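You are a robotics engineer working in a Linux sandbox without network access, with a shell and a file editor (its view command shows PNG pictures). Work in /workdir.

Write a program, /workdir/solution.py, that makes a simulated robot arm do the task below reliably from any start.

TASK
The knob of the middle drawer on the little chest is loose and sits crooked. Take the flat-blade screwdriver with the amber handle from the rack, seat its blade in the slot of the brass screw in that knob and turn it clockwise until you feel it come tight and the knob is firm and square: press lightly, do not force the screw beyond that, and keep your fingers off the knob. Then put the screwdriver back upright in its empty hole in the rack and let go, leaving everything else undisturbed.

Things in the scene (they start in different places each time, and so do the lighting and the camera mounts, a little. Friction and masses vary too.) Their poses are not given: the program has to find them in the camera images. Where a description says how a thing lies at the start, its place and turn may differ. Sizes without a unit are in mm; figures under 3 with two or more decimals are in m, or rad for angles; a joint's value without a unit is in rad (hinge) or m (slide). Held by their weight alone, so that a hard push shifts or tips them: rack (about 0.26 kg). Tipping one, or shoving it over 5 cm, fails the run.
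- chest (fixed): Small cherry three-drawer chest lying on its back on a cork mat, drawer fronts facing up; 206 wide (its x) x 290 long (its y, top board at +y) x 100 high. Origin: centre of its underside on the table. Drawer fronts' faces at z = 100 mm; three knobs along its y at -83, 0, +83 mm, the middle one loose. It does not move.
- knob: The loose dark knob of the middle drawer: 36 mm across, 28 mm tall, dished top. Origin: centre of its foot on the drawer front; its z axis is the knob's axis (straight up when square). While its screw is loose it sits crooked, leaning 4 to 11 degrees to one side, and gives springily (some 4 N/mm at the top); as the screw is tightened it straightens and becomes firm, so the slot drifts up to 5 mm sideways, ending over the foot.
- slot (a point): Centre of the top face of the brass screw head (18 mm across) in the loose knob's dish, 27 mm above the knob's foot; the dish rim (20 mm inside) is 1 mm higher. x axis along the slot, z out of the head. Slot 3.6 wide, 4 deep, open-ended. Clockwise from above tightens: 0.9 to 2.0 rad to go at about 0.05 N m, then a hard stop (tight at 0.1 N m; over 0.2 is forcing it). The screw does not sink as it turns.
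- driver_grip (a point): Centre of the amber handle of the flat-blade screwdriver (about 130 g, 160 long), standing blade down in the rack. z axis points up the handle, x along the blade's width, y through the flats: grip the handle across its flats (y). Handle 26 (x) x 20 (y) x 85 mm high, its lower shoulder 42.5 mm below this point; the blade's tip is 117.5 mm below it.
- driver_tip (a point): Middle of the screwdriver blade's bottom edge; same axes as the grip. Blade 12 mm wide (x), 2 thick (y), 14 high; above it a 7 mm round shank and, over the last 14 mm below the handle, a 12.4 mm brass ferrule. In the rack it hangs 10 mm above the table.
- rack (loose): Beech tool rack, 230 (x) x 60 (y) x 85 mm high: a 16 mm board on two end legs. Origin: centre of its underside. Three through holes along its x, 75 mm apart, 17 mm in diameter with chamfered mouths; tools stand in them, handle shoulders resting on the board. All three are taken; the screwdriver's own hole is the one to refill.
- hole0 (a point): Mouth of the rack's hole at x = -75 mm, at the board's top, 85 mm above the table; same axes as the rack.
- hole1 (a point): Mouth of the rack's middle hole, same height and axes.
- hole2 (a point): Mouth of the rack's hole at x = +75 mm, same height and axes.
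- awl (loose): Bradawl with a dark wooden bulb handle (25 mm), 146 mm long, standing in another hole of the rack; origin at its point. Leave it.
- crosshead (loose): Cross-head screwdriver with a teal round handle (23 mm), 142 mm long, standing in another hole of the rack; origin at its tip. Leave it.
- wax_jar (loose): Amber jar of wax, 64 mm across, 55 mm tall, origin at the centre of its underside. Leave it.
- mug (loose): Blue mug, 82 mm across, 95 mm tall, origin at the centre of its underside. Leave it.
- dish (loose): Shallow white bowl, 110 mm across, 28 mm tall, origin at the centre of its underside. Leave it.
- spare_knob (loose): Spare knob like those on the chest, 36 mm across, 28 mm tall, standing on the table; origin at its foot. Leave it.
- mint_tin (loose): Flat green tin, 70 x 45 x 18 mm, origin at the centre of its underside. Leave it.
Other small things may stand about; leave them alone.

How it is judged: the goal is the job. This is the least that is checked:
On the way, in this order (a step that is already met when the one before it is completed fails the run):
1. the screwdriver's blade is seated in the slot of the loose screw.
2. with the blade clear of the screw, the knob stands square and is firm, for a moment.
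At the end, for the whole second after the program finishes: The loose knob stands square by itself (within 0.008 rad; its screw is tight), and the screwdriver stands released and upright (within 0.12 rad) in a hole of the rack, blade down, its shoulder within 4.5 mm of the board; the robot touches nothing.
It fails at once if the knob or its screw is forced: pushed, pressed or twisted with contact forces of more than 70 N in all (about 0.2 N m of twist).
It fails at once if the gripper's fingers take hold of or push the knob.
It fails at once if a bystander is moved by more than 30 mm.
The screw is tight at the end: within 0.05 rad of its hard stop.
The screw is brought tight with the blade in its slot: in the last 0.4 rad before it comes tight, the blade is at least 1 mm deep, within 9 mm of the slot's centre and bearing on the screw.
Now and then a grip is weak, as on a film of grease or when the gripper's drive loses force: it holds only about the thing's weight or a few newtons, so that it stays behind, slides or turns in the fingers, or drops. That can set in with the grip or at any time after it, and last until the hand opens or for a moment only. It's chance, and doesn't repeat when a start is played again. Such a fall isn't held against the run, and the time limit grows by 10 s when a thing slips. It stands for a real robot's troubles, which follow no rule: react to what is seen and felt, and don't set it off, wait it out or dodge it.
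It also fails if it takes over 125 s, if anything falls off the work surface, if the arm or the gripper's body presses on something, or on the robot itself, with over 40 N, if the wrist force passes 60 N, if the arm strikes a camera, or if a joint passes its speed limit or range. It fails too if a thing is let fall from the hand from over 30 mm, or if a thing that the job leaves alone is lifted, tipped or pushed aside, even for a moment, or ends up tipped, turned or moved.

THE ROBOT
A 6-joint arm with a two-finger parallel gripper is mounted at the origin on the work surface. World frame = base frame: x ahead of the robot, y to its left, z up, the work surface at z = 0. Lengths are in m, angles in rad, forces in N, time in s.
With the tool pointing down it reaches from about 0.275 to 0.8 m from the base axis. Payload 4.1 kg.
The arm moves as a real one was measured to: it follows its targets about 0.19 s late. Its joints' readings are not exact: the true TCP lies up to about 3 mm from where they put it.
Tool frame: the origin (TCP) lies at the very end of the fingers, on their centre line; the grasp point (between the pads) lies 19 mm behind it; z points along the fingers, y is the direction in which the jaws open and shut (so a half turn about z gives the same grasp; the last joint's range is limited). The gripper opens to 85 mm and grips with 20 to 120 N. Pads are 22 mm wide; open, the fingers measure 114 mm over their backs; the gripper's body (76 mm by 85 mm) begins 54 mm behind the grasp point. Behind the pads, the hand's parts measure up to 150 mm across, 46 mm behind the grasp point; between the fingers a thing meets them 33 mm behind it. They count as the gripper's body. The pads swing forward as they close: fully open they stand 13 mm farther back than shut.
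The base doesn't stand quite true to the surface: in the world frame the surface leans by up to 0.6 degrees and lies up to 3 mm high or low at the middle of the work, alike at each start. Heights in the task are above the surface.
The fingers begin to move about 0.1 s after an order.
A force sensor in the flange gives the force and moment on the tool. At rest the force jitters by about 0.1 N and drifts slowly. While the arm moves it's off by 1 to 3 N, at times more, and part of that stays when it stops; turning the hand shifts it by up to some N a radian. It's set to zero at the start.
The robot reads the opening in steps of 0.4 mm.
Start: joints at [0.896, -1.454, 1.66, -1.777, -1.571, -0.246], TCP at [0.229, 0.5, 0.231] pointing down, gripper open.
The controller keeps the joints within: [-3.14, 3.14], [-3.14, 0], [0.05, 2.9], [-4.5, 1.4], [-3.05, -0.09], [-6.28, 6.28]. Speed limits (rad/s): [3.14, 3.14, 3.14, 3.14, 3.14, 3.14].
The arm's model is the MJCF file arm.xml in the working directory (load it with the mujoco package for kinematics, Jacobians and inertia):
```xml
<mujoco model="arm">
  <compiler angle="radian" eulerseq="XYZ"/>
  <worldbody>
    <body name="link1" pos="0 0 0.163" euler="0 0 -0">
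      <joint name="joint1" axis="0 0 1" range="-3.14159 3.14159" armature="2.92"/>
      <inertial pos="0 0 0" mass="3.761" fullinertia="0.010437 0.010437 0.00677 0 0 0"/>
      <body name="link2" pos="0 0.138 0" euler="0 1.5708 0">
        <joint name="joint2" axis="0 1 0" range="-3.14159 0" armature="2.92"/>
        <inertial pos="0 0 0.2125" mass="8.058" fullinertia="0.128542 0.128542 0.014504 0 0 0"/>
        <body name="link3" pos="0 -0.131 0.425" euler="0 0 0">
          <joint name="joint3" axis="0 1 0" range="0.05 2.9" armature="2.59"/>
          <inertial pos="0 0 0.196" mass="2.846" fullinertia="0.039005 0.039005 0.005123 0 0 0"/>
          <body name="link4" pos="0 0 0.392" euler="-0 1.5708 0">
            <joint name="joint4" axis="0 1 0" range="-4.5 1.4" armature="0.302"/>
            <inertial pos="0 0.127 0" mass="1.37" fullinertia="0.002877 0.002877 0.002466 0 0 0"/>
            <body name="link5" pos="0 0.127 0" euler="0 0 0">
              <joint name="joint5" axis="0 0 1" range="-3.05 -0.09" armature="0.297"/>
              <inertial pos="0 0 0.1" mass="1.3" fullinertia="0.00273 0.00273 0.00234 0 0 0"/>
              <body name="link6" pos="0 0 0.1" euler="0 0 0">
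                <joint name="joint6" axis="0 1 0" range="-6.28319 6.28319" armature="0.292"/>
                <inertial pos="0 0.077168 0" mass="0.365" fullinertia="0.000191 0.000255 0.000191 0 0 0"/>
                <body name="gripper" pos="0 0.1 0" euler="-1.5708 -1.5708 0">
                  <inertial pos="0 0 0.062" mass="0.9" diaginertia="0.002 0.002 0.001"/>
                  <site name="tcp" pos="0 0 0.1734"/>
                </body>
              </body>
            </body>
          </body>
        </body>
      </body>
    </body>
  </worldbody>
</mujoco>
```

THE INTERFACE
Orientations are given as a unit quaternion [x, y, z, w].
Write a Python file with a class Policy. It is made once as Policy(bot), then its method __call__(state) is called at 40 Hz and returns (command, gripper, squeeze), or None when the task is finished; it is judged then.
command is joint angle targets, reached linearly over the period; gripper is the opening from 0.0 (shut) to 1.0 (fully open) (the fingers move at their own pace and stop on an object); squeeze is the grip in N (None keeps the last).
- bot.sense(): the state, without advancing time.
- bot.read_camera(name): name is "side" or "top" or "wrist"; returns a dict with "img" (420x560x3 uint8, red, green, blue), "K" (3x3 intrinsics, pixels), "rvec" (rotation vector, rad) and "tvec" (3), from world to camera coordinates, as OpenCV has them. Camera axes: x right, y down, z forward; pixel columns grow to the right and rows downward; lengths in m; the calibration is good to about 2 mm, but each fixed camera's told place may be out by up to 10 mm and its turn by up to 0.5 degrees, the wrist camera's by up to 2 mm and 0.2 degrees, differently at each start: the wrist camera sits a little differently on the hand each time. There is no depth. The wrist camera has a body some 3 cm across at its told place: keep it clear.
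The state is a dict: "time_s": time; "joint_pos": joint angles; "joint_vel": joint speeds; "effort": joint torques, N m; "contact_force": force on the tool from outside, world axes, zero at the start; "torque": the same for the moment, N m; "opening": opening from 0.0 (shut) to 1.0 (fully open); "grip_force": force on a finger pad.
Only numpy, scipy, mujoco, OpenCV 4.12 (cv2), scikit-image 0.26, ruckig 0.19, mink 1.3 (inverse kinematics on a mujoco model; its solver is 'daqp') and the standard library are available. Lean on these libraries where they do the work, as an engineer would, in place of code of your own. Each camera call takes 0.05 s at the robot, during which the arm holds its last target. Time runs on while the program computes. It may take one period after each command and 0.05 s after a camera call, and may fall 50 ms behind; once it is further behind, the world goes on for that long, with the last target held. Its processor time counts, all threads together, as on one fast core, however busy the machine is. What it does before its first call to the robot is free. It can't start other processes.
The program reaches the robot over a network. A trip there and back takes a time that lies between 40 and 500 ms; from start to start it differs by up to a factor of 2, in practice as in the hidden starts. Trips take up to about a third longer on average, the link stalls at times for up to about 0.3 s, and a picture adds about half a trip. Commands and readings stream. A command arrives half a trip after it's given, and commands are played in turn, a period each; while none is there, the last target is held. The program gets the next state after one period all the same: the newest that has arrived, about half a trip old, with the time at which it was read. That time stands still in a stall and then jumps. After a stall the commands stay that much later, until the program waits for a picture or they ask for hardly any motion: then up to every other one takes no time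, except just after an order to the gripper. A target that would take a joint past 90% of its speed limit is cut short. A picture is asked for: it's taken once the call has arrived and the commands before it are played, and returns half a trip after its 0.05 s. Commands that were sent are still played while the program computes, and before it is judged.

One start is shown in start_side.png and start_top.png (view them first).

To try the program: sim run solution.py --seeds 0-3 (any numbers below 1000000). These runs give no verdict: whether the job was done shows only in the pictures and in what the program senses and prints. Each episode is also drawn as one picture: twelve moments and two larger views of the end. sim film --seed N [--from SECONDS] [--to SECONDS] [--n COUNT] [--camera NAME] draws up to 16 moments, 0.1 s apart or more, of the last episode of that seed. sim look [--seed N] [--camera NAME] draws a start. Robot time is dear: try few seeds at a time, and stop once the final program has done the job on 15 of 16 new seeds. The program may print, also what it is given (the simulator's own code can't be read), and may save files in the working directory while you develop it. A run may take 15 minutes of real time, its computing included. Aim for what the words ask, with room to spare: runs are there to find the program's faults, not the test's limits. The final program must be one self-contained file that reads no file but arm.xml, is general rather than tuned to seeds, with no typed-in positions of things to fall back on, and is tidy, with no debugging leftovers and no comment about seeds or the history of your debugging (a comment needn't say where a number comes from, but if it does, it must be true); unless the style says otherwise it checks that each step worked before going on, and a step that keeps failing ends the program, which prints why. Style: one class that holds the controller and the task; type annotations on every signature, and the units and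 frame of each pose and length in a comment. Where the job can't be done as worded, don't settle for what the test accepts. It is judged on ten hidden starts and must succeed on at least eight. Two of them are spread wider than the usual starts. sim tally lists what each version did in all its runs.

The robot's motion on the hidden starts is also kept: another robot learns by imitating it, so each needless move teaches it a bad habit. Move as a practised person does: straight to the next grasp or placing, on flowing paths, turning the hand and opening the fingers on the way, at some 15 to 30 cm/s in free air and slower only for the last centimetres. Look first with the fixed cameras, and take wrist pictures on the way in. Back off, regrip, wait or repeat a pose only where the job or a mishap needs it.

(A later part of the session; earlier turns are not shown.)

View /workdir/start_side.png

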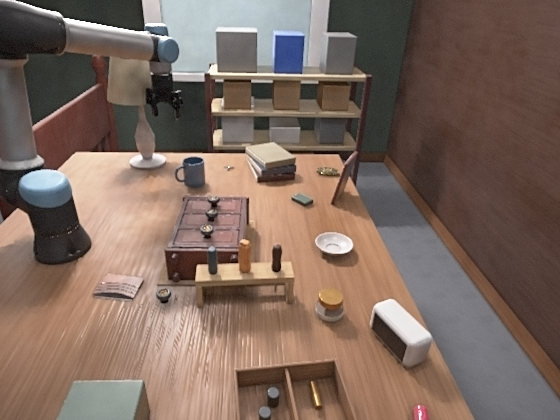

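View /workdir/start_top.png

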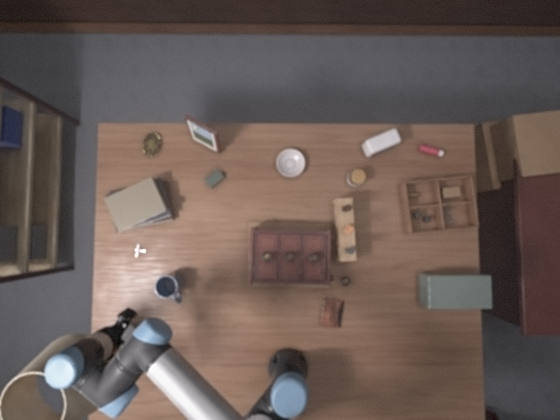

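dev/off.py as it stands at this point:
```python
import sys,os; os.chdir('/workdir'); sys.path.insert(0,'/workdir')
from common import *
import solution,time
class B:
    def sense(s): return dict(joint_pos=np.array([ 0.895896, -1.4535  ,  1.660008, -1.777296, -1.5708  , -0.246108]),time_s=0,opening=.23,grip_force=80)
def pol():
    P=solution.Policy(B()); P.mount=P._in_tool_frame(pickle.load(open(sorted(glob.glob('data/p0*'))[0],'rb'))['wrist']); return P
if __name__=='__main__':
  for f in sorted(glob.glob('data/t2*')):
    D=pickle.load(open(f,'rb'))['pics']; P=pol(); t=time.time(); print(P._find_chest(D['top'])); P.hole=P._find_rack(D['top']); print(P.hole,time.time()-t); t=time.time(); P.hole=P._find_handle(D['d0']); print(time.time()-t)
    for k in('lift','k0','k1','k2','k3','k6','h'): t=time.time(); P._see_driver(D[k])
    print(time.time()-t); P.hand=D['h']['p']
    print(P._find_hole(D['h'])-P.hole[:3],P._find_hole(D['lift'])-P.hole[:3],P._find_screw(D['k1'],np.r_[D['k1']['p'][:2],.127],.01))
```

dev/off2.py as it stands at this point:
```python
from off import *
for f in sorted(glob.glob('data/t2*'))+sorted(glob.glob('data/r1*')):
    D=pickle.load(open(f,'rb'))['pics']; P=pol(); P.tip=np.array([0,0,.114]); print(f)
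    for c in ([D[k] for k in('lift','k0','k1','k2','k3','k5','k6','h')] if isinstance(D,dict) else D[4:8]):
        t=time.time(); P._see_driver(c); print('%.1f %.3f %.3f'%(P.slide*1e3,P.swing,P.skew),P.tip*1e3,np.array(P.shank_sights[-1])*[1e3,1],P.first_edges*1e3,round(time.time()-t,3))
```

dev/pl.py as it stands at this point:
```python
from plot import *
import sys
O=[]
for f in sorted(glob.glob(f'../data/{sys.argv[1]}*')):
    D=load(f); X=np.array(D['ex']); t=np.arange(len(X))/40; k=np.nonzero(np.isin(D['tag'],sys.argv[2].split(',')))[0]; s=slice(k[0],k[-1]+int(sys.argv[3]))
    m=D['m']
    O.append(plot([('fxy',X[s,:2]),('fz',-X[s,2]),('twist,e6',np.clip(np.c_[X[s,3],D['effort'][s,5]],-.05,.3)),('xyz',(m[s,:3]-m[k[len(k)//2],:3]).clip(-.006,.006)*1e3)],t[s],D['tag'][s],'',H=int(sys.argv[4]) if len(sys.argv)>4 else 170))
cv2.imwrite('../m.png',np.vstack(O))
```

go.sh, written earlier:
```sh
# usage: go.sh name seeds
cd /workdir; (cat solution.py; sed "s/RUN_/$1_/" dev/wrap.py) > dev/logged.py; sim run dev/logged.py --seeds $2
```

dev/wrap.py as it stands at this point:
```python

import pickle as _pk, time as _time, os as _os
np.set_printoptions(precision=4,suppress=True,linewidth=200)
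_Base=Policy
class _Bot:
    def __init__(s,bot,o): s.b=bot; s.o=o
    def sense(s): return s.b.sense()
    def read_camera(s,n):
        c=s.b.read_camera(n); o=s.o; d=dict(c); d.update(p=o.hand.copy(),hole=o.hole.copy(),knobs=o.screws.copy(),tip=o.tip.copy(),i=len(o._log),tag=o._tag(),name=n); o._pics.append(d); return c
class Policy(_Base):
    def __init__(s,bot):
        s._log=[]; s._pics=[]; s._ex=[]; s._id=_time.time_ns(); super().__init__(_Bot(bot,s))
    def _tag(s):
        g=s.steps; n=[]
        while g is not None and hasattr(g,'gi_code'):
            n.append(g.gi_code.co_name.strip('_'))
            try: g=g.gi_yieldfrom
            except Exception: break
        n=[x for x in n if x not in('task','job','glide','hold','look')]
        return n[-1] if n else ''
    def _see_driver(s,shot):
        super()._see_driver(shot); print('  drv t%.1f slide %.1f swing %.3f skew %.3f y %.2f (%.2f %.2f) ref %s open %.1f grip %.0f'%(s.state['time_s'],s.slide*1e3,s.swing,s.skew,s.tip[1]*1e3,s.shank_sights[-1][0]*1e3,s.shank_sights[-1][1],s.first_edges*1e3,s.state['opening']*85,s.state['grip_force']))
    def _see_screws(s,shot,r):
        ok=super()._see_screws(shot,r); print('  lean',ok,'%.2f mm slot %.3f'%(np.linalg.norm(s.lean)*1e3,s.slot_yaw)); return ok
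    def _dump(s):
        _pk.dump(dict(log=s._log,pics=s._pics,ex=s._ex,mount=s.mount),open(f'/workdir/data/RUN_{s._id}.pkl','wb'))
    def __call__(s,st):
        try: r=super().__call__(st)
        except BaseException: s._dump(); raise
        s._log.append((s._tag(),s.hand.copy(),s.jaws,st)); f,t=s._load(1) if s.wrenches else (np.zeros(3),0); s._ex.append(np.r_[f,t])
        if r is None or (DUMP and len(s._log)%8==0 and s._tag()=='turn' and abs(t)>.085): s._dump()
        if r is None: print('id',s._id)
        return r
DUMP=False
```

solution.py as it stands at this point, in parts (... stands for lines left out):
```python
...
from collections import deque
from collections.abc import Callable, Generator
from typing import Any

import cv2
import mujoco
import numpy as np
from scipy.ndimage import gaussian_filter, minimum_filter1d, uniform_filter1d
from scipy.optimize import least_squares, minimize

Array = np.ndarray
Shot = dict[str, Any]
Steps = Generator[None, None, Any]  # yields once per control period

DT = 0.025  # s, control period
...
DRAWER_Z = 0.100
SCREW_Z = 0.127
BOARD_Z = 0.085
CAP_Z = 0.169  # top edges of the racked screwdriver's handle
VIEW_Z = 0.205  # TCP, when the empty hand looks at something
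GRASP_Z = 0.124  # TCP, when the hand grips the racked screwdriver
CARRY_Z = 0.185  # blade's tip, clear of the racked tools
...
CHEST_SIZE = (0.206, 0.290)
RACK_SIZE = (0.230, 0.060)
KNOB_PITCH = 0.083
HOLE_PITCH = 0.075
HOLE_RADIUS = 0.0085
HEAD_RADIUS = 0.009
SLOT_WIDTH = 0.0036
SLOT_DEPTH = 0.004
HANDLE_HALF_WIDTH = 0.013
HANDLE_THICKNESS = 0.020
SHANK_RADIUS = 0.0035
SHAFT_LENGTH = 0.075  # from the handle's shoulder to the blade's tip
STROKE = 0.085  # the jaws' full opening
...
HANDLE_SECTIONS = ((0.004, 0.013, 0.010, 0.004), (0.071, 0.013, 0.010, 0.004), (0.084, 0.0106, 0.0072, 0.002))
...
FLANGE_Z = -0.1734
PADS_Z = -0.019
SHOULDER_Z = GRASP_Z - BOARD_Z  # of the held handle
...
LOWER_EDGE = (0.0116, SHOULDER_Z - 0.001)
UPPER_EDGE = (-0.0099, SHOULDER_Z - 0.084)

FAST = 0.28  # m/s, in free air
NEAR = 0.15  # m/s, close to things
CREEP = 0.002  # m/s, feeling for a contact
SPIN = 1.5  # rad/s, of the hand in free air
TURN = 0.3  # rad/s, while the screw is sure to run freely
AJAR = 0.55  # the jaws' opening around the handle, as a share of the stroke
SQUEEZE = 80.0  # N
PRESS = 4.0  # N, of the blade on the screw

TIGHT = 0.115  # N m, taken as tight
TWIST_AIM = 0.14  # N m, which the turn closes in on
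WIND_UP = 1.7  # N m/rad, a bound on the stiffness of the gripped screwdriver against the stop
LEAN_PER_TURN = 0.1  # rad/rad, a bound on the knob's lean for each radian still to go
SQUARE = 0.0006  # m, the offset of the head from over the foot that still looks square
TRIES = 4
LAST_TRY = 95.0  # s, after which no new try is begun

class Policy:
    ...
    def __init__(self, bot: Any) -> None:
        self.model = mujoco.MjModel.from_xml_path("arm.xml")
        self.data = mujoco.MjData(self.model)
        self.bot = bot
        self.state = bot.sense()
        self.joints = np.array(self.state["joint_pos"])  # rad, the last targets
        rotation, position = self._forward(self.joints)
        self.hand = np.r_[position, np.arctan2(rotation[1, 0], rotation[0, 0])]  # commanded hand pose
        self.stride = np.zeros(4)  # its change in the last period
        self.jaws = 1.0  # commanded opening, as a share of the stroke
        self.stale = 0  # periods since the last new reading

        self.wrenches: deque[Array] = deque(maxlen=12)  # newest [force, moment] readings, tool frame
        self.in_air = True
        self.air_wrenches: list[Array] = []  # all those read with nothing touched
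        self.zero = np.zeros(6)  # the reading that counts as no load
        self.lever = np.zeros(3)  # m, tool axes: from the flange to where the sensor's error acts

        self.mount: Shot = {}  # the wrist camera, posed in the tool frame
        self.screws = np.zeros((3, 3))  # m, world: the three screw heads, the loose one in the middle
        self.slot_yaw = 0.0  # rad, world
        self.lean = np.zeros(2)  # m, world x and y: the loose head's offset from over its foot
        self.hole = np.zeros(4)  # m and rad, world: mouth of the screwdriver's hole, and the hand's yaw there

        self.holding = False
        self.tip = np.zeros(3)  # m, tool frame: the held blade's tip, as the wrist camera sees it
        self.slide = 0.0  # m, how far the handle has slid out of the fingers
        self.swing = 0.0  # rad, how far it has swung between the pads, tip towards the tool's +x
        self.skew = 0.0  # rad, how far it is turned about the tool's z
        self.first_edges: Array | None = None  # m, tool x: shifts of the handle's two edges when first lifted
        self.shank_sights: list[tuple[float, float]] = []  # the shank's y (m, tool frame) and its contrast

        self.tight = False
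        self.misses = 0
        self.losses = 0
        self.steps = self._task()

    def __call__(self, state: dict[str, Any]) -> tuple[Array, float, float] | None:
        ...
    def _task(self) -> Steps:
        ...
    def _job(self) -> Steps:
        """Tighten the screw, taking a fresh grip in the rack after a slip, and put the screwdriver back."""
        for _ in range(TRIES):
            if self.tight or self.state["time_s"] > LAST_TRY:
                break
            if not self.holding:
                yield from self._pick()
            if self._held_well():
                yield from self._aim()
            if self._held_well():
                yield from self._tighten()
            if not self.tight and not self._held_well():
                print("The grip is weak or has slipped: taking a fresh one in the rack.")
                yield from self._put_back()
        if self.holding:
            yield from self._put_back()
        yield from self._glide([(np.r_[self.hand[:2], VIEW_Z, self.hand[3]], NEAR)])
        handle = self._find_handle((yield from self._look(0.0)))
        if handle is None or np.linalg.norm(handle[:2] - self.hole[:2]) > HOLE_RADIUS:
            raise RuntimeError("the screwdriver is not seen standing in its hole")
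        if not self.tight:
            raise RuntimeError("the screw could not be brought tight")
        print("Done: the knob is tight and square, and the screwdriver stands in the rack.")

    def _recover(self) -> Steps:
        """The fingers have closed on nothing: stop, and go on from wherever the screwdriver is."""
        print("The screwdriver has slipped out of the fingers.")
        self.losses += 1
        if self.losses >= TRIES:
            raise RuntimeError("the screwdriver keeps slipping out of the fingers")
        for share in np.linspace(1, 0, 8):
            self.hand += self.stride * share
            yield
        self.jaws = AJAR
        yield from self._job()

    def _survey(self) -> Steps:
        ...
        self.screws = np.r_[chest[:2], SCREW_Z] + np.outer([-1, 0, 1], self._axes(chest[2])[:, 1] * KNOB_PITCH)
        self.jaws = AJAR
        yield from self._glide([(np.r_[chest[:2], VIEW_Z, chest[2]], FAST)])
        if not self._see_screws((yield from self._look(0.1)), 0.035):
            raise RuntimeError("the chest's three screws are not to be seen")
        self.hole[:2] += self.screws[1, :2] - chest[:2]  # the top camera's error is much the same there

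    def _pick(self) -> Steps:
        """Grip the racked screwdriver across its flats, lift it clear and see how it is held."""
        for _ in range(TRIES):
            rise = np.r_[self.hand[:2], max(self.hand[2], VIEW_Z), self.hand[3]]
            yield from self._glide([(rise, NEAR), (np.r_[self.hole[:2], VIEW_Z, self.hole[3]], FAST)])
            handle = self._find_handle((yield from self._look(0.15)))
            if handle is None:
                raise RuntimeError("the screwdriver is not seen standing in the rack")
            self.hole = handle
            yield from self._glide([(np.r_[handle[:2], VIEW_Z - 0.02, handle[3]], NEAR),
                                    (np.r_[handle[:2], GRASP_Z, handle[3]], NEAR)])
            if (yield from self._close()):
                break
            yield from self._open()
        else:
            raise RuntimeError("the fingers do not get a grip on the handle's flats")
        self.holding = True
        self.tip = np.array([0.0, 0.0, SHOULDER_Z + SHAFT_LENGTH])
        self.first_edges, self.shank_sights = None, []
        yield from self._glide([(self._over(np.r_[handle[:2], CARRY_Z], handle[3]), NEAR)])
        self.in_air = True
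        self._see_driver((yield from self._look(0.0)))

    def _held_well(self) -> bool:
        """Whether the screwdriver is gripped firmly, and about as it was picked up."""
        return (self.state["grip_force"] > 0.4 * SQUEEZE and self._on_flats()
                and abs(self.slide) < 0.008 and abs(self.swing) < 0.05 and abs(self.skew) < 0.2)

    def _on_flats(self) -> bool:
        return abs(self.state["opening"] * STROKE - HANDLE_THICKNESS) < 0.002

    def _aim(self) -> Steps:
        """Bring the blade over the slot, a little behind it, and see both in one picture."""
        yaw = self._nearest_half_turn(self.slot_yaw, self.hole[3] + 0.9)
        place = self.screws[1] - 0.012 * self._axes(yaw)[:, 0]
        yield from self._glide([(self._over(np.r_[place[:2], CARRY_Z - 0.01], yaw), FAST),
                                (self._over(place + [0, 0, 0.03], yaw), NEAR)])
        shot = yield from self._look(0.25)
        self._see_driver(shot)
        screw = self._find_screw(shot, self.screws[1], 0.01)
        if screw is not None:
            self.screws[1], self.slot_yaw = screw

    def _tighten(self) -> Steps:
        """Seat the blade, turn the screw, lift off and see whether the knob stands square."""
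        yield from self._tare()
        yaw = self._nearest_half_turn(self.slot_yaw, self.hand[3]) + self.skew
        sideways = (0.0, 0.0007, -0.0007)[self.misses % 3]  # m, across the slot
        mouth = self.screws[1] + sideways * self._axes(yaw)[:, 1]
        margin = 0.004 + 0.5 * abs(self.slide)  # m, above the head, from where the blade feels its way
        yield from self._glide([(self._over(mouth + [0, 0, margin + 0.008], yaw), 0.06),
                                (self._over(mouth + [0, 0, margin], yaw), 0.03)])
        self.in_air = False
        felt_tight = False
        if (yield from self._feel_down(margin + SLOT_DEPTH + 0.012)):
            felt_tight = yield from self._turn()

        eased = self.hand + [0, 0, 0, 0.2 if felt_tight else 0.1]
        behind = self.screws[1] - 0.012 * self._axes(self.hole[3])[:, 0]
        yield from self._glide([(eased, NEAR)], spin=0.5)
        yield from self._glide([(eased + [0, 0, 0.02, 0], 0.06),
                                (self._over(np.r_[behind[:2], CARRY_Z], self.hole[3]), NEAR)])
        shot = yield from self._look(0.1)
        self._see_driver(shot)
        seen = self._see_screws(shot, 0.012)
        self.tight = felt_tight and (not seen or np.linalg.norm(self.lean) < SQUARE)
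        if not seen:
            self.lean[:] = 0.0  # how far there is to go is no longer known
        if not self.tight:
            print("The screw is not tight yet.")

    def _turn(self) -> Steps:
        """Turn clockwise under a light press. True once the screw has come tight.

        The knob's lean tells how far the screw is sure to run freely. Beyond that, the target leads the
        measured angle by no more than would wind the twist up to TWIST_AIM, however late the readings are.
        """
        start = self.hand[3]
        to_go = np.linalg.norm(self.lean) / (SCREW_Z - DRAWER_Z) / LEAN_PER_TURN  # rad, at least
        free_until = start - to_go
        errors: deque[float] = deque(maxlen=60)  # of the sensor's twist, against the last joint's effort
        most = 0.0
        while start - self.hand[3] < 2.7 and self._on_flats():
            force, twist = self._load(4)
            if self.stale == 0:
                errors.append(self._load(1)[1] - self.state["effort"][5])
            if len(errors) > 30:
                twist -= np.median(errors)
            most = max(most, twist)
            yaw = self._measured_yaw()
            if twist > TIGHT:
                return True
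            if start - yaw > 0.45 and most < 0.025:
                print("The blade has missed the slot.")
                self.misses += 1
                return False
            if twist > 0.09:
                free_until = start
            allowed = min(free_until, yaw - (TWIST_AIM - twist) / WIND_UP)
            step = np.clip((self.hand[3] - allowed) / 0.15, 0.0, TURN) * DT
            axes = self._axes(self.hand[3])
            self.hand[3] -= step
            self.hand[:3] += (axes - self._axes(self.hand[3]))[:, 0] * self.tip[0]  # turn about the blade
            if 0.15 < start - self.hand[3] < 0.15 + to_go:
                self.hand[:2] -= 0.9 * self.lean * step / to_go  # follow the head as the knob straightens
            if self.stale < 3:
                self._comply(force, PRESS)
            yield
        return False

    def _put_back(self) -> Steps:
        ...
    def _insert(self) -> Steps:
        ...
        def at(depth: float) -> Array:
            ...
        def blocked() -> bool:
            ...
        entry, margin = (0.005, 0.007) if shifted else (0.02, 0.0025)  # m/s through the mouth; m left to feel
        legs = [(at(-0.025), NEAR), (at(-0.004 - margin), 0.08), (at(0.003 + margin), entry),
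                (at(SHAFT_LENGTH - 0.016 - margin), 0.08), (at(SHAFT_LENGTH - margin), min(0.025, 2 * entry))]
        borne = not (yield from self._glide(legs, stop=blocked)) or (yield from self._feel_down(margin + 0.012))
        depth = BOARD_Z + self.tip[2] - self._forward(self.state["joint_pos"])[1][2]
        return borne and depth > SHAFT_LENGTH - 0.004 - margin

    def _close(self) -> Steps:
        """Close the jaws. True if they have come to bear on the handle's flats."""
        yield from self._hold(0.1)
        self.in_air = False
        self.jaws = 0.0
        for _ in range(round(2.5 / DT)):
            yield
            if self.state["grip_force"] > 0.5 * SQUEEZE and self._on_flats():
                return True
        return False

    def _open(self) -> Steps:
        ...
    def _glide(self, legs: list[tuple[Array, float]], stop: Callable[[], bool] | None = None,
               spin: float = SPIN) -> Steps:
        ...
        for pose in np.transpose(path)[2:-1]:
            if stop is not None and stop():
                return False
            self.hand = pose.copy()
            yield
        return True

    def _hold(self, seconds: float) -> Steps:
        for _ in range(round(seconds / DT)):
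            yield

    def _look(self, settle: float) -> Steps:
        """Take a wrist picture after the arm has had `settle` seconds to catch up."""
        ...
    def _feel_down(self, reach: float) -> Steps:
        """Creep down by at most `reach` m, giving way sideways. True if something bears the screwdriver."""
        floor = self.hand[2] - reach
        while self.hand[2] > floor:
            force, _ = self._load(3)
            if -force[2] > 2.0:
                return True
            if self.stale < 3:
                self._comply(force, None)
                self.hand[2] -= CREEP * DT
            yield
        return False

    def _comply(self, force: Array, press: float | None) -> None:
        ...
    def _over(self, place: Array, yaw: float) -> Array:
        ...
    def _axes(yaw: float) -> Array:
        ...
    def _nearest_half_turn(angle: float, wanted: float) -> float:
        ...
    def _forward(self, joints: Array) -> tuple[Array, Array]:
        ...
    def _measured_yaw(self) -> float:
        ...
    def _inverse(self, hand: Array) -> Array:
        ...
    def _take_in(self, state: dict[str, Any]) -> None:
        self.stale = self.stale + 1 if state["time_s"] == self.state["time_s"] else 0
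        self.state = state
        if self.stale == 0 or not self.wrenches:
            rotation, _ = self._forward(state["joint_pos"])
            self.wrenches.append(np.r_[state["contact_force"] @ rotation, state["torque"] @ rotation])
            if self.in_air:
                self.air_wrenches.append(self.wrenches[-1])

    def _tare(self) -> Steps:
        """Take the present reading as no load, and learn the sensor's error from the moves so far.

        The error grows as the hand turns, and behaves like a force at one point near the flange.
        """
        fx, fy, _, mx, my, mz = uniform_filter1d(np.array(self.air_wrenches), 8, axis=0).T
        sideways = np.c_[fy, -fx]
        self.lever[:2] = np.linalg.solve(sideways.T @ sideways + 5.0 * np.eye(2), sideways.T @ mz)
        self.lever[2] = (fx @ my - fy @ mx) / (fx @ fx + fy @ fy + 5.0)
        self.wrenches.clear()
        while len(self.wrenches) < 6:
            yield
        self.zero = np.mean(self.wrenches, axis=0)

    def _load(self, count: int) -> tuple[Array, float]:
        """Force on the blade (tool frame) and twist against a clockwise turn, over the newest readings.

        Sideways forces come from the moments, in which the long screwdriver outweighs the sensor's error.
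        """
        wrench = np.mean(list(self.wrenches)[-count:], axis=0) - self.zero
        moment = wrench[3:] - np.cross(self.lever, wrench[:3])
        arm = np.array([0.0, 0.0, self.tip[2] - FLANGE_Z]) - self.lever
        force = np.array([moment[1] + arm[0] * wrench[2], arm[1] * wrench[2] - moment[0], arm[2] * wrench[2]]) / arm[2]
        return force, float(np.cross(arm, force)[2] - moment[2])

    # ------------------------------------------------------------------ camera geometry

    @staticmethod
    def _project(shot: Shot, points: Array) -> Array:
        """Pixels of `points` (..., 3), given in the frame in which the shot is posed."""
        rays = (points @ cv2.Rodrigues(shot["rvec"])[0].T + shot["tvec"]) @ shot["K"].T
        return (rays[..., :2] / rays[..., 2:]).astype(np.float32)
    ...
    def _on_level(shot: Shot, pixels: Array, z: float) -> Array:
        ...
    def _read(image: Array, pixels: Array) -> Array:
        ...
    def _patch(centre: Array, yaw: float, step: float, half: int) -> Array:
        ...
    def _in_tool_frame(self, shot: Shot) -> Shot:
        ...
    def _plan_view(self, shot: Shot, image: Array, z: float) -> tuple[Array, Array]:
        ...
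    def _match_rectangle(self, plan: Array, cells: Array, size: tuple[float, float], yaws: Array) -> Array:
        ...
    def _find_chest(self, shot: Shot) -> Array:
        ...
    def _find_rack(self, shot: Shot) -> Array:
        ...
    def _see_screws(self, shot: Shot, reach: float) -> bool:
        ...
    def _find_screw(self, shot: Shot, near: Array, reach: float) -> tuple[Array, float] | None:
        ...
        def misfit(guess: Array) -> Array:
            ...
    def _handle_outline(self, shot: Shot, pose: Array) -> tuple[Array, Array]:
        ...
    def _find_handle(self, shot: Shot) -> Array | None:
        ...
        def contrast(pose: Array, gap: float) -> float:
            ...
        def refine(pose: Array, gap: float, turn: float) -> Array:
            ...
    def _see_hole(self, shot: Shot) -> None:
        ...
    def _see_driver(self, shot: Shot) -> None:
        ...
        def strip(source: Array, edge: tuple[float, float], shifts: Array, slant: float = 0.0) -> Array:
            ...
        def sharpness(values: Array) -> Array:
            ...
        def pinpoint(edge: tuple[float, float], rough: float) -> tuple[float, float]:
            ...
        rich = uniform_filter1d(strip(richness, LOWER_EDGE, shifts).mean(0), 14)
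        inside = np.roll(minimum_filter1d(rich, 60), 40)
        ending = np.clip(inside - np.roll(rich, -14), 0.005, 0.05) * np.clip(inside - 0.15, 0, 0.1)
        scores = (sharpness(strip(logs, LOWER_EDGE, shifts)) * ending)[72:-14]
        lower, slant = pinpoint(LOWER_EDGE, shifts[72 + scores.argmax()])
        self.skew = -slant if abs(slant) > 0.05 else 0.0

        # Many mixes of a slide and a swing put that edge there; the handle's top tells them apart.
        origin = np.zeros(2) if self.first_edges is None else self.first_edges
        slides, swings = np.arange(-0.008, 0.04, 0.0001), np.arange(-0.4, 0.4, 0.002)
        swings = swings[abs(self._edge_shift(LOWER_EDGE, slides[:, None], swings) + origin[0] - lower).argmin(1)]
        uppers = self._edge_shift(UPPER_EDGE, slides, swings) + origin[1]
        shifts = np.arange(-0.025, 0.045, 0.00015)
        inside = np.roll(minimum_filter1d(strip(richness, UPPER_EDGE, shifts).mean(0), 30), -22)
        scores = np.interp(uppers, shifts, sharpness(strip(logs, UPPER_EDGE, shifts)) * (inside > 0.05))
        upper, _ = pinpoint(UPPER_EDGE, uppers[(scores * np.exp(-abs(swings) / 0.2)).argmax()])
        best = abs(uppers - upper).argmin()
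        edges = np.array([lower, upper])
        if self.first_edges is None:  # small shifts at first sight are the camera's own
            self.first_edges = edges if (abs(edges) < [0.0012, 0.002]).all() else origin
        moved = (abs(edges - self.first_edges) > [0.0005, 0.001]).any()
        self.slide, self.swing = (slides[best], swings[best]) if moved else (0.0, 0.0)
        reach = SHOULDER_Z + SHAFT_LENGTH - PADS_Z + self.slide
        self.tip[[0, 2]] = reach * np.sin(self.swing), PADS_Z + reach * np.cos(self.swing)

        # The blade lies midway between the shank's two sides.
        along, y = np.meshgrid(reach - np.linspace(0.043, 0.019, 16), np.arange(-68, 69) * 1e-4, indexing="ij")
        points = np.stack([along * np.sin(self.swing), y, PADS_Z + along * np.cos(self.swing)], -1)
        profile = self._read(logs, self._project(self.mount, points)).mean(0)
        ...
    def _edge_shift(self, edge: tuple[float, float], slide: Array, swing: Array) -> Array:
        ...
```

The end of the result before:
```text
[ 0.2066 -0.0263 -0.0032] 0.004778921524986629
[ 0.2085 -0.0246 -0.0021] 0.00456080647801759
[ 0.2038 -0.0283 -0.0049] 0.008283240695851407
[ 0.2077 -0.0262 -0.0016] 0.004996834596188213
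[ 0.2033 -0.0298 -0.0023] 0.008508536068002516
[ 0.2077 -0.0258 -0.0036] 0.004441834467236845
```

```bash
cd /workdir; python - <<'E'
s=open('solution.py').read()
def rep(a,b):
    global s
    assert s.count(a)==1,(s.count(a),a); s=s.replace(a,b)
def between(a,b,new):
    global s
    i=s.index(a); j=s.index(b,i); s=s[:i]+new+s[j:]
rep("from scipy.ndimage","from scipy.integrate import cumulative_trapezoid\nfrom scipy.ndimage")
rep("AJAR = 0.55","INCH = 0.06  # rad/s, from there to the stop\nAJAR = 0.55")
rep("TIGHT = 0.115","WRIST_INERTIA = 0.206  # kg m^2, as it shows in the last joint's effort\nTIGHT = 0.113")
rep("TWIST_AIM = 0.14 ","TWIST_AIM = 0.135 ")
rep("        self.in_air = True\n        self.air_wrenches","        self.spins: deque[Array] = deque(maxlen=36)  # newest [time, last joint's effort and speed, moment about z]\n        self.in_air = True\n        self.air_wrenches")
rep("self.lever = np.zeros(3)  # m, tool axes: from the flange to where the sensor's error acts","self.lever = 0.0  # m, along the tool's z: from the flange to where the sensor's error acts")
rep('''        for share in np.linspace(1, 0, 8):
            self.hand += self.stride * share
            yield
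        self.jaws''','''        yield from self._brake()
        self.jaws''')
between("    def _pick(self)","    def _aim(self)",'''    def _pick(self) -> Steps:
        """Grip the racked screwdriver across its flats, lift it clear and see how it is held."""
        yield from self._reach()
        for _ in range(TRIES):
            if not (yield from self._close()):
                yield from self._open()
                yield from self._reach()
                continue
            self.holding = True
            self.tip = np.array([0.0, 0.0, SHOULDER_Z + SHAFT_LENGTH])
            self.first_edges, self.shank_sights = None, []
            lift = [(self._over(np.r_[self.hole[:2], CARRY_Z], self.hole[3]), NEAR)]
            if (yield from self._glide(lift, stop=lambda: self._weak() and self.hand[2] < GRASP_Z + 0.045)):
                self.in_air = True
                self._see_driver((yield from self._look(0.0)))
                return
            print("The grip has gone weak with the blade still in the rack: gripping afresh.")
            yield from self._brake()
            self._see_driver((yield from self._look(0.15)))
            yield from self._tare()
            yield from self._glide([(np.r_[self.hole[:2], GRASP_Z + max(self.slide, 0) + 0.002, self.hole[3]], 0.06)])
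            yield from self._feel_down(0.004)
            yield from self._open()
            yield from self._glide([(np.r_[self.hole[:2], GRASP_Z, self.hole[3]], 0.06)])
        raise RuntimeError("the fingers do not get a firm grip on the handle's flats")

    def _reach(self) -> Steps:
        """Look at the racked screwdriver from above and lower the open fingers around its handle."""
        rise = np.r_[self.hand[:2], max(self.hand[2], VIEW_Z), self.hand[3]]
        yield from self._glide([(rise, NEAR), (np.r_[self.hole[:2], VIEW_Z, self.hole[3]], FAST)])
        handle = self._find_handle((yield from self._look(0.15)))
        if handle is None:
            raise RuntimeError("the screwdriver is not seen standing in the rack")
        self.hole = handle
        yield from self._glide([(np.r_[handle[:2], VIEW_Z - 0.02, handle[3]], NEAR),
                                (np.r_[handle[:2], GRASP_Z, handle[3]], NEAR)])

    def _held_well(self) -> bool:
        """Whether the screwdriver is gripped firmly, and about as it was picked up."""
        shifted = abs(self.slide) > 0.008 or abs(self.swing) > 0.05 or abs(self.skew) > 0.2
        return self._on_flats() and not self._weak() and not shifted

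    def _weak(self) -> bool:
        return self.state["grip_force"] < 0.6 * SQUEEZE

    def _on_flats(self) -> bool:
        return abs(self.state["opening"] * STROKE - HANDLE_THICKNESS) < 0.002

''')
rep('''        yield from self._glide([(eased, NEAR)], spin=0.5)
''','''        yield from self._glide([(eased, NEAR)], spin=0.5)
        if felt_tight and self._weak():
            print("The grip has gone weak: gripping afresh while the screwdriver stands in the slot.")
            yield from self._hold(0.2)
            self.jaws = (HANDLE_THICKNESS + 0.008) / STROKE
            yield from self._hold(0.2)
            yield from self._close()
''')
between("        start = self.hand[3]\n        to_go","            axes = self._axes(self.hand[3])",'''        start = self.hand[3]
        to_go = np.linalg.norm(self.lean) / (SCREW_Z - DRAWER_Z) / LEAN_PER_TURN  # rad, at least
        free_until = start - to_go - 0.06  # the blade's play in the slot comes on top
        speed = most = 0.0
        while start - self.hand[3] < 2.7 and self._on_flats():
            twist, yaw = self._twist(), self._measured_yaw()
            most = max(most, twist) if start - yaw > 0.2 else 0.0
            if twist > TIGHT:
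                return True
            if start - yaw > 0.45 and most < 0.025:
                print("The blade has missed the slot.")
                self.misses += 1
                return False
            if twist > 0.095:
                free_until = start
            free = max(self.hand[3] - free_until, 0.0)
            wanted = min(TURN, np.sqrt(INCH ** 2 + 0.5 * free))
            if free == 0.0:
                lead = self.hand[3] - yaw + max(TWIST_AIM - twist, 0.0) / WIND_UP
                wanted = np.clip(lead / 0.1, 0.0, INCH)
            speed = min(wanted, speed + 0.8 * DT)
            step = speed * DT
''')
rep("                self._comply(force, PRESS)","                self._comply(self._force(), PRESS)")
between("        for _ in range(TRIES):\n            yield from self._glide(legs + ","    def _close(self)",'''        nudge = np.zeros(3)  # m, tool axes: what failed tries have shown the aim to be off by
        for attempt in range(TRIES + 1):
            yield from self._glide(legs + [(self._over(self.hole[:3] + [0, 0, 0.055], yaw), NEAR)])
            legs = []
            shot = yield from self._look(0.15)
            self._see_driver(shot)
            self._see_hole(shot)
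            yield from self._tare()
            self.in_air = False
            if (yield from self._insert(self.hole[:3] + self._axes(yaw) @ nudge, attempt > 0)):
                yield from self._open()
                return
            print("The screwdriver does not go into the hole.")
            push = self._force()
            sideways = np.linalg.norm(push[:2])
            if sideways > -0.15 * push[2]:  # the chamfer pushes towards the middle of the hole
                nudge[:2] += 0.003 * push[:2] / max(sideways, 0.1)
            else:
                nudge[0] = 0.005 * (1 + attempt // 2) * (-1) ** attempt
        raise RuntimeError("the screwdriver could not be put back into its hole")

    def _insert(self, mouth: Array, wary: bool) -> Steps:
        """Feed the shaft along its own axis through `mouth` (m, world). True once the shoulder rests there."""
        shaft = self._axes(self.hole[3]) @ [np.sin(self.swing), 0.0, np.cos(self.swing)]
        wary = wary or abs(self.slide) > 0.002 or abs(self.swing) > 0.015
        entry, margin = (0.006, 0.004) if wary else (0.02, 0.002)  # m/s through the mouth; m left to feel
        depths = ((-0.025, NEAR), (-0.004 - margin, 0.08), (0.002 + margin, entry),
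                  (SHAFT_LENGTH - 0.016 - margin, 0.08), (SHAFT_LENGTH - margin, 0.025))
        legs = [(self._over(mouth + shaft * depth, self.hole[3]), speed) for depth, speed in depths]
        free = yield from self._glide(legs, stop=lambda: -self._force()[2] > 4.0)
        borne = not free or (yield from self._feel_down(margin + 0.012))
        depth = BOARD_Z + self.tip[2] - self._forward(self.state["joint_pos"])[1][2]
        return borne and depth > SHAFT_LENGTH - 0.005 - margin

''')
rep('''            if self.state["grip_force"] > 0.5 * SQUEEZE and self._on_flats():''','''            if self._on_flats() and not self._weak():''')
rep("    def _hold(self",'''    def _brake(self) -> Steps:
        stride = self.stride
        for share in np.linspace(0.85, 0.0, 7):
            self.hand += stride * share
            yield

    def _hold(self''')
rep("            force, _ = self._load(3)\n","            force = self._force()\n")
rep("            if self.in_air:\n","            self.spins.append(np.array([state[\"time_s\"], state[\"effort\"][5], state[\"joint_vel\"][5], state[\"torque\"][2]]))\n            if self.in_air:\n")
rep("if self.stale == 0 or not self.wrenches:","if self.stale == 0:")
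between("        fx, fy, _, mx","        self.wrenches.clear()",'''        fx, fy, _, mx, my, _ = uniform_filter1d(np.array(self.air_wrenches), 8, axis=0).T
        self.lever = (fx @ my - fy @ mx) / (fx @ fx + fy @ fy + 5.0)
''')
between("    def _load(self","    # ------------------------------------------------------------------ camera geometry",'''    def _force(self) -> Array:
        """The force on the blade, tool frame.

        Sideways forces come from the moments, in which the long screwdriver outweighs the sensor's error.
        """
        fx, fy, fz, mx, my, _ = np.mean(list(self.wrenches)[-3:], axis=0) - self.zero
        arm = self.tip[2] - FLANGE_Z - self.lever
        return np.array([(my - self.lever * fx) / arm, -(mx + self.lever * fy) / arm, fz])

    def _twist(self) -> float:
        """The moment against a clockwise turn: the sensor's, with its drift told by the last joint's effort."""
        time, effort, speed, moment = np.transpose(self.spins)
        surplus = cumulative_trapezoid(moment - effort, time, initial=0) + WRIST_INERTIA * speed
        drift = np.median((surplus[6:] - surplus[:-6]) / (time[6:] - time[:-6]))
        return float(moment[-4:].mean() - drift)

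''')
between("        # Many mixes of a slide","        reach = SHOULDER_Z",'''        # Many mixes of a slide and a swing put that edge there; the handle's top tells them apart.
        origin = np.zeros(2) if self.first_edges is None else self.first_edges
        slides, swings = np.arange(-0.006, 0.04, 0.0001), np.arange(-0.4, 0.4, 0.002)
        swings = swings[abs(self._edge_shift(LOWER_EDGE, slides[:, None], swings) + origin[0] - lower).argmin(1)]
        uppers = self._edge_shift(UPPER_EDGE, slides, swings) + origin[1]
        shifts = np.arange(-0.025, 0.045, 0.00015)
        inside = np.roll(minimum_filter1d(strip(richness, UPPER_EDGE, shifts).mean(0), 30), -22)
        possible = (inside > 0.05) & (shifts > PALM_SHIFT)
        scores = np.interp(uppers, shifts, sharpness(strip(logs, UPPER_EDGE, shifts)) * possible)
        upper, _ = pinpoint(UPPER_EDGE, uppers[(scores * np.exp(-abs(swings) / 0.1)).argmax()])
        best = abs(uppers - upper).argmin()
        if self.first_edges is None:  # small shifts at first sight are the camera's own
            self.first_edges = np.array([lower, np.clip(upper, -0.002, 0.002)]) if abs(lower) < 0.0012 else origin
        moved = abs(lower - self.first_edges[0]) > 0.0005
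        self.slide, self.swing = (slides[best], swings[best]) if moved else (0.0, 0.0)
''')
rep("\nFAST = ","PALM_SHIFT = -0.0052  # m, tool x: the upper edge moves no farther before the palm hides it\n\nFAST = ")
open('solution.py','w').write(s)
s=open('dev/wrap.py').read()
rep("f,t=s._load(1) if s.wrenches else (np.zeros(3),0);","f=s._force() if s.wrenches else np.zeros(3); t=s._twist() if len(s.spins)>10 else 0;")
rep("        if r is None: print('id',s._id)\n","""        if r is None:
            X=np.array(s._ex); tg=np.array([l[0] for l in s._log]); k=np.nonzero(tg=='turn')[0]
            if len(k): k=np.arange(k[0],min(k[-1]+22,len(X))); print('  peak twist %.3f fz %.1f lat %.1f'%(X[k,3].max(),-X[k,2].min(),np.hypot(X[k,0],X[k,1]).max()))
            k=tg=='insert'
            if k.any(): print('  insert fz %.1f lat %.1f'%(-X[k,2].min(),np.hypot(X[k,0],X[k,1]).max()))
            print('id',s._id)
""")
open('dev/wrap.py','w').write(s)
E
cat > dev/off2.py <<'E'
from off import *
for f in sorted(glob.glob('data/t2*'))+sorted(glob.glob('data/r[2-9]*')):
    D=pickle.load(open(f,'rb'))['pics']; P=pol(); P.tip=np.array([0,0,.114]); o=[]
    for c in ([D[k] for k in('lift','k0','k1','k2','k3','k5','k6','h')] if isinstance(D,dict) else D[4:]):
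        if 'tag' in c and c['p'][2]<.23: P.first_edges=None; P.shank_sights=[]; continue
        P._see_driver(c); o.append('%.1f/%.3f'%(P.slide*1e3,P.swing))
    print(f[5:7],' '.join(o))
E
cd dev; python off2.py && sh go.sh r3 8-13; python pl.py r3 turn 40 62
```

View /workdir/m.png

```text
t2 0.0/0.000 0.0/0.000 0.0/0.000 0.0/0.000 0.0/0.000 -1.9/0.036 -2.0/0.028 -1.2/0.026
t2 0.0/0.000 0.0/0.000 0.0/0.000 0.0/0.000 0.0/0.000 0.7/-0.048 0.6/-0.042 -0.1/-0.042
r2 0.0/0.000 0.0/0.000 0.0/0.000 0.0/0.000
r2 0.0/0.000 0.0/0.000 0.0/0.000 0.0/0.000
r2 0.0/0.000 0.0/0.000 0.0/0.000 0.0/0.000 0.0/0.000 0.0/0.000 0.0/0.000
r2 13.7/-0.002 13.7/0.000 0.0/0.000 0.0/0.000 0.0/0.000 0.0/0.000 0.0/0.000 0.0/0.000
seed 8: ran (41.54 s, 0.38 s of it while the program computed)
  peaks (forces smoothed over 0.04 s; joint_speed as a share of its limit): {'wrist_N': 8.47, 'joint_speed': 0.47}
  printed:
      lean True 2.28 mm slot 2.120
      drv t9.6 slide 0.0 swing 0.000 skew 0.000 y -0.30 (-0.30 0.17) ref [-0.1     0.2298] open 19.0 grip 78
      drv t12.5 slide 0.0 swing 0.000 skew 0.000 y -0.52 (-0.80 0.15) ref [-0.1     0.2298] open 19.0 grip 78
      drv t30.8 slide 0.1 swing 0.014 skew 0.180 y -0.76 (-1.00 0.22) ref [-0.1     0.2298] open 19.0 grip 78
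      lean True 0.07 mm slot 1.113
      drv t33.9 slide 0.0 swing 0.000 skew 0.000 y -0.62 (-0.50 0.33) ref [-0.1     0.2298] open 19.0 grip 78
    Done: the knob is tight and square, and the screwdriver stands in the rack.
      peak twist 0.124 fz 8.1 lat 3.3
      insert fz 0.6 lat 0.0
    id 1799221142964375605
seed 9: ran (61.48 s, 0.28 s of it while the program computed)
  peaks (forces smoothed over 0.04 s; joint_speed as a share of its limit): {'wrist_N': 7.35, 'joint_speed': 0.47}
  printed:
      lean True 2.86 mm slot 2.290
      drv t9.8 slide 0.0 swing 0.000 skew 0.000 y 0.30 (0.30 0.42) ref [-0.6     0.0693] open 19.0 grip 78
      drv t12.7 slide -0.6 swing 0.028 skew -0.240 y 0.16 (-0.40 0.21) ref [-0.6     0.0693] open 19.0 grip 78
    The grip is weak or has slipped: taking a fresh one in the rack.
      drv t15.7 slide 0.0 swing 0.000 skew 0.000 y 0.21 (0.30 0.38) ref [-0.6     0.0693] open 19.0 grip 78
      drv t25.4 slide 6.5 swing -0.010 skew 0.000 y 1.00 (1.00 0.42) ref [0. 0.] open 19.0 grip 83
      drv t28.3 slide 5.4 swing 0.004 skew 0.000 y 0.86 (0.40 0.23) ref [0. 0.] open 19.0 grip 83
      drv t47.7 slide 5.7 swing 0.010 skew -0.120 y 0.80 (0.30 0.16) ref [0. 0.] open 19.0 grip 84
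      lean True 0.10 mm slot 1.072
      drv t50.5 slide 6.5 swing -0.008 skew 0.000 y 0.88 (1.00 0.39) ref [0. 0.] open 19.0 grip 84
    Done: the knob is tight and square, and the screwdriver stands in the rack.
      peak twist 0.129 fz 8.1 lat 2.8
      insert fz 0.9 lat 0.1
    id 1799221143493172736
seed 10: ran (42.85 s, 0.29 s of it while the program computed)
  peaks (forces smoothed over 0.04 s; joint_speed as a share of its limit): {'wrist_N': 6.56, 'joint_speed': 0.4}
  printed:
      lean True 3.38 mm slot 2.055
      drv t9.9 slide 0.0 swing 0.000 skew 0.000 y -1.20 (-1.20 0.51) ref [-0.35    0.6717] open 19.0 grip 78
      drv t13.0 slide 0.0 swing 0.010 skew 0.000 y -1.19 (-1.00 0.09) ref [-0.35    0.6717] open 19.0 grip 78
      drv t31.8 slide 0.0 swing 0.000 skew 0.000 y -1.17 (-1.10 0.31) ref [-0.35    0.6717] open 19.0 grip 78
      lean True 0.17 mm slot 0.651
      drv t35.1 slide 0.0 swing 0.000 skew 0.000 y -1.18 (-1.20 0.38) ref [-0.35    0.6717] open 19.0 grip 78
    Done: the knob is tight and square, and the screwdriver stands in the rack.
      peak twist 0.134 fz 7.7 lat 1.8
      insert fz 0.8 lat 0.1
    id 1799221143109189900
seed 11: ran (42.1 s, 0.31 s of it while the program computed)
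  peaks (forces smoothed over 0.04 s; joint_speed as a share of its limit): {'wrist_N': 16.05, 'joint_speed': 0.33}
  printed:
      lean True 4.60 mm slot 2.407
      drv t9.2 slide 0.0 swing 0.000 skew 0.000 y 0.80 (0.80 0.09) ref [0.5    1.2482] open 19.0 grip 78
      drv t11.8 slide 0.0 swing 0.000 skew 0.000 y 0.89 (0.90 0.26) ref [0.5    1.2482] open 19.0 grip 78
      drv t31.4 slide 0.0 swing 0.000 skew 0.000 y 0.83 (0.50 0.12) ref [0.5    1.2482] open 19.0 grip 78
      lean True 0.15 mm slot 0.575
      drv t34.1 slide 0.0 swing 0.000 skew 0.000 y 0.81 (0.80 0.37) ref [0.5    1.2482] open 19.0 grip 78
    Done: the knob is tight and square, and the screwdriver stands in the rack.
      peak twist 0.133 fz 8.8 lat 4.3
      insert fz 0.7 lat 0.0
    id 1799221143159431562
seed 12: ran (44.17 s, 0.23 s of it while the program computed)
  peaks (forces smoothed over 0.04 s; joint_speed as a share of its limit): {'wrist_N': 13.29, 'joint_speed': 0.47}
  printed:
      lean True 3.94 mm slot 2.297
      drv t9.5 slide 0.0 swing 0.000 skew 0.000 y -0.30 (-0.30 0.16) ref [ 0.15   -0.2327] open 19.0 grip 78
      drv t12.1 slide 0.0 swing 0.000 skew 0.000 y -0.73 (-1.00 0.21) ref [ 0.15   -0.2327] open 19.0 grip 78
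      drv t33.2 slide 0.0 swing 0.000 skew 0.000 y -0.59 (-0.30 0.18) ref [ 0.15   -0.2327] open 19.0 grip 78
      lean True 0.29 mm slot 0.667
      drv t35.9 slide 0.0 swing 0.000 skew 0.000 y -0.53 (-0.40 0.21) ref [ 0.15   -0.2327] open 19.0 grip 78
    Done: the knob is tight and square, and the screwdriver stands in the rack.
      peak twist 0.130 fz 11.1 lat 2.4
      insert fz 0.9 lat 0.1
    id 1799221233699794565
seed 13: ran (49.21 s, 0.28 s of it while the program computed)
  peaks (forces smoothed over 0.04 s; joint_speed as a share of its limit): {'wrist_N': 7.08, 'joint_speed': 0.47}
  printed:
      lean True 4.88 mm slot 2.651
    The grip has gone weak with the blade still in the rack: gripping afresh.
      drv t8.6 slide 18.6 swing 0.002 skew -0.080 y -0.10 (-0.10 0.06) ref [0. 0.] open 19.7 grip 4
      drv t15.0 slide 0.0 swing 0.000 skew 0.000 y 1.10 (1.10 0.40) ref [-0.65  -0.324] open 19.0 grip 78
      drv t17.8 slide 0.0 swing 0.000 skew 0.000 y 1.15 (1.40 0.19) ref [-0.65  -0.324] open 19.0 grip 78
      drv t38.6 slide 0.0 swing 0.000 skew 0.000 y 1.20 (1.40 0.22) ref [-0.65  -0.324] open 19.0 grip 78
      lean True 0.07 mm slot 0.725
      drv t41.4 slide 0.0 swing 0.000 skew 0.000 y 1.20 (1.20 0.30) ref [-0.65  -0.324] open 19.0 grip 78
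    Done: the knob is tight and square, and the screwdriver stands in the rack.
      peak twist 0.128 fz 6.9 lat 1.3
      insert fz 0.8 lat 0.0
    id 1799221235293824601
seed 8 drawn, picture: /workdir/pics/film_22_8.png
seed 9 drawn, picture: /workdir/pics/film_22_9.png
seed 10 drawn, picture: /workdir/pics/film_22_10.png
seed 11 drawn, picture: /workdir/pics/film_22_11.png
seed 12 drawn, picture: /workdir/pics/film_22_12.png
seed 13 drawn, picture: /workdir/pics/film_22_13.png
6 run
```

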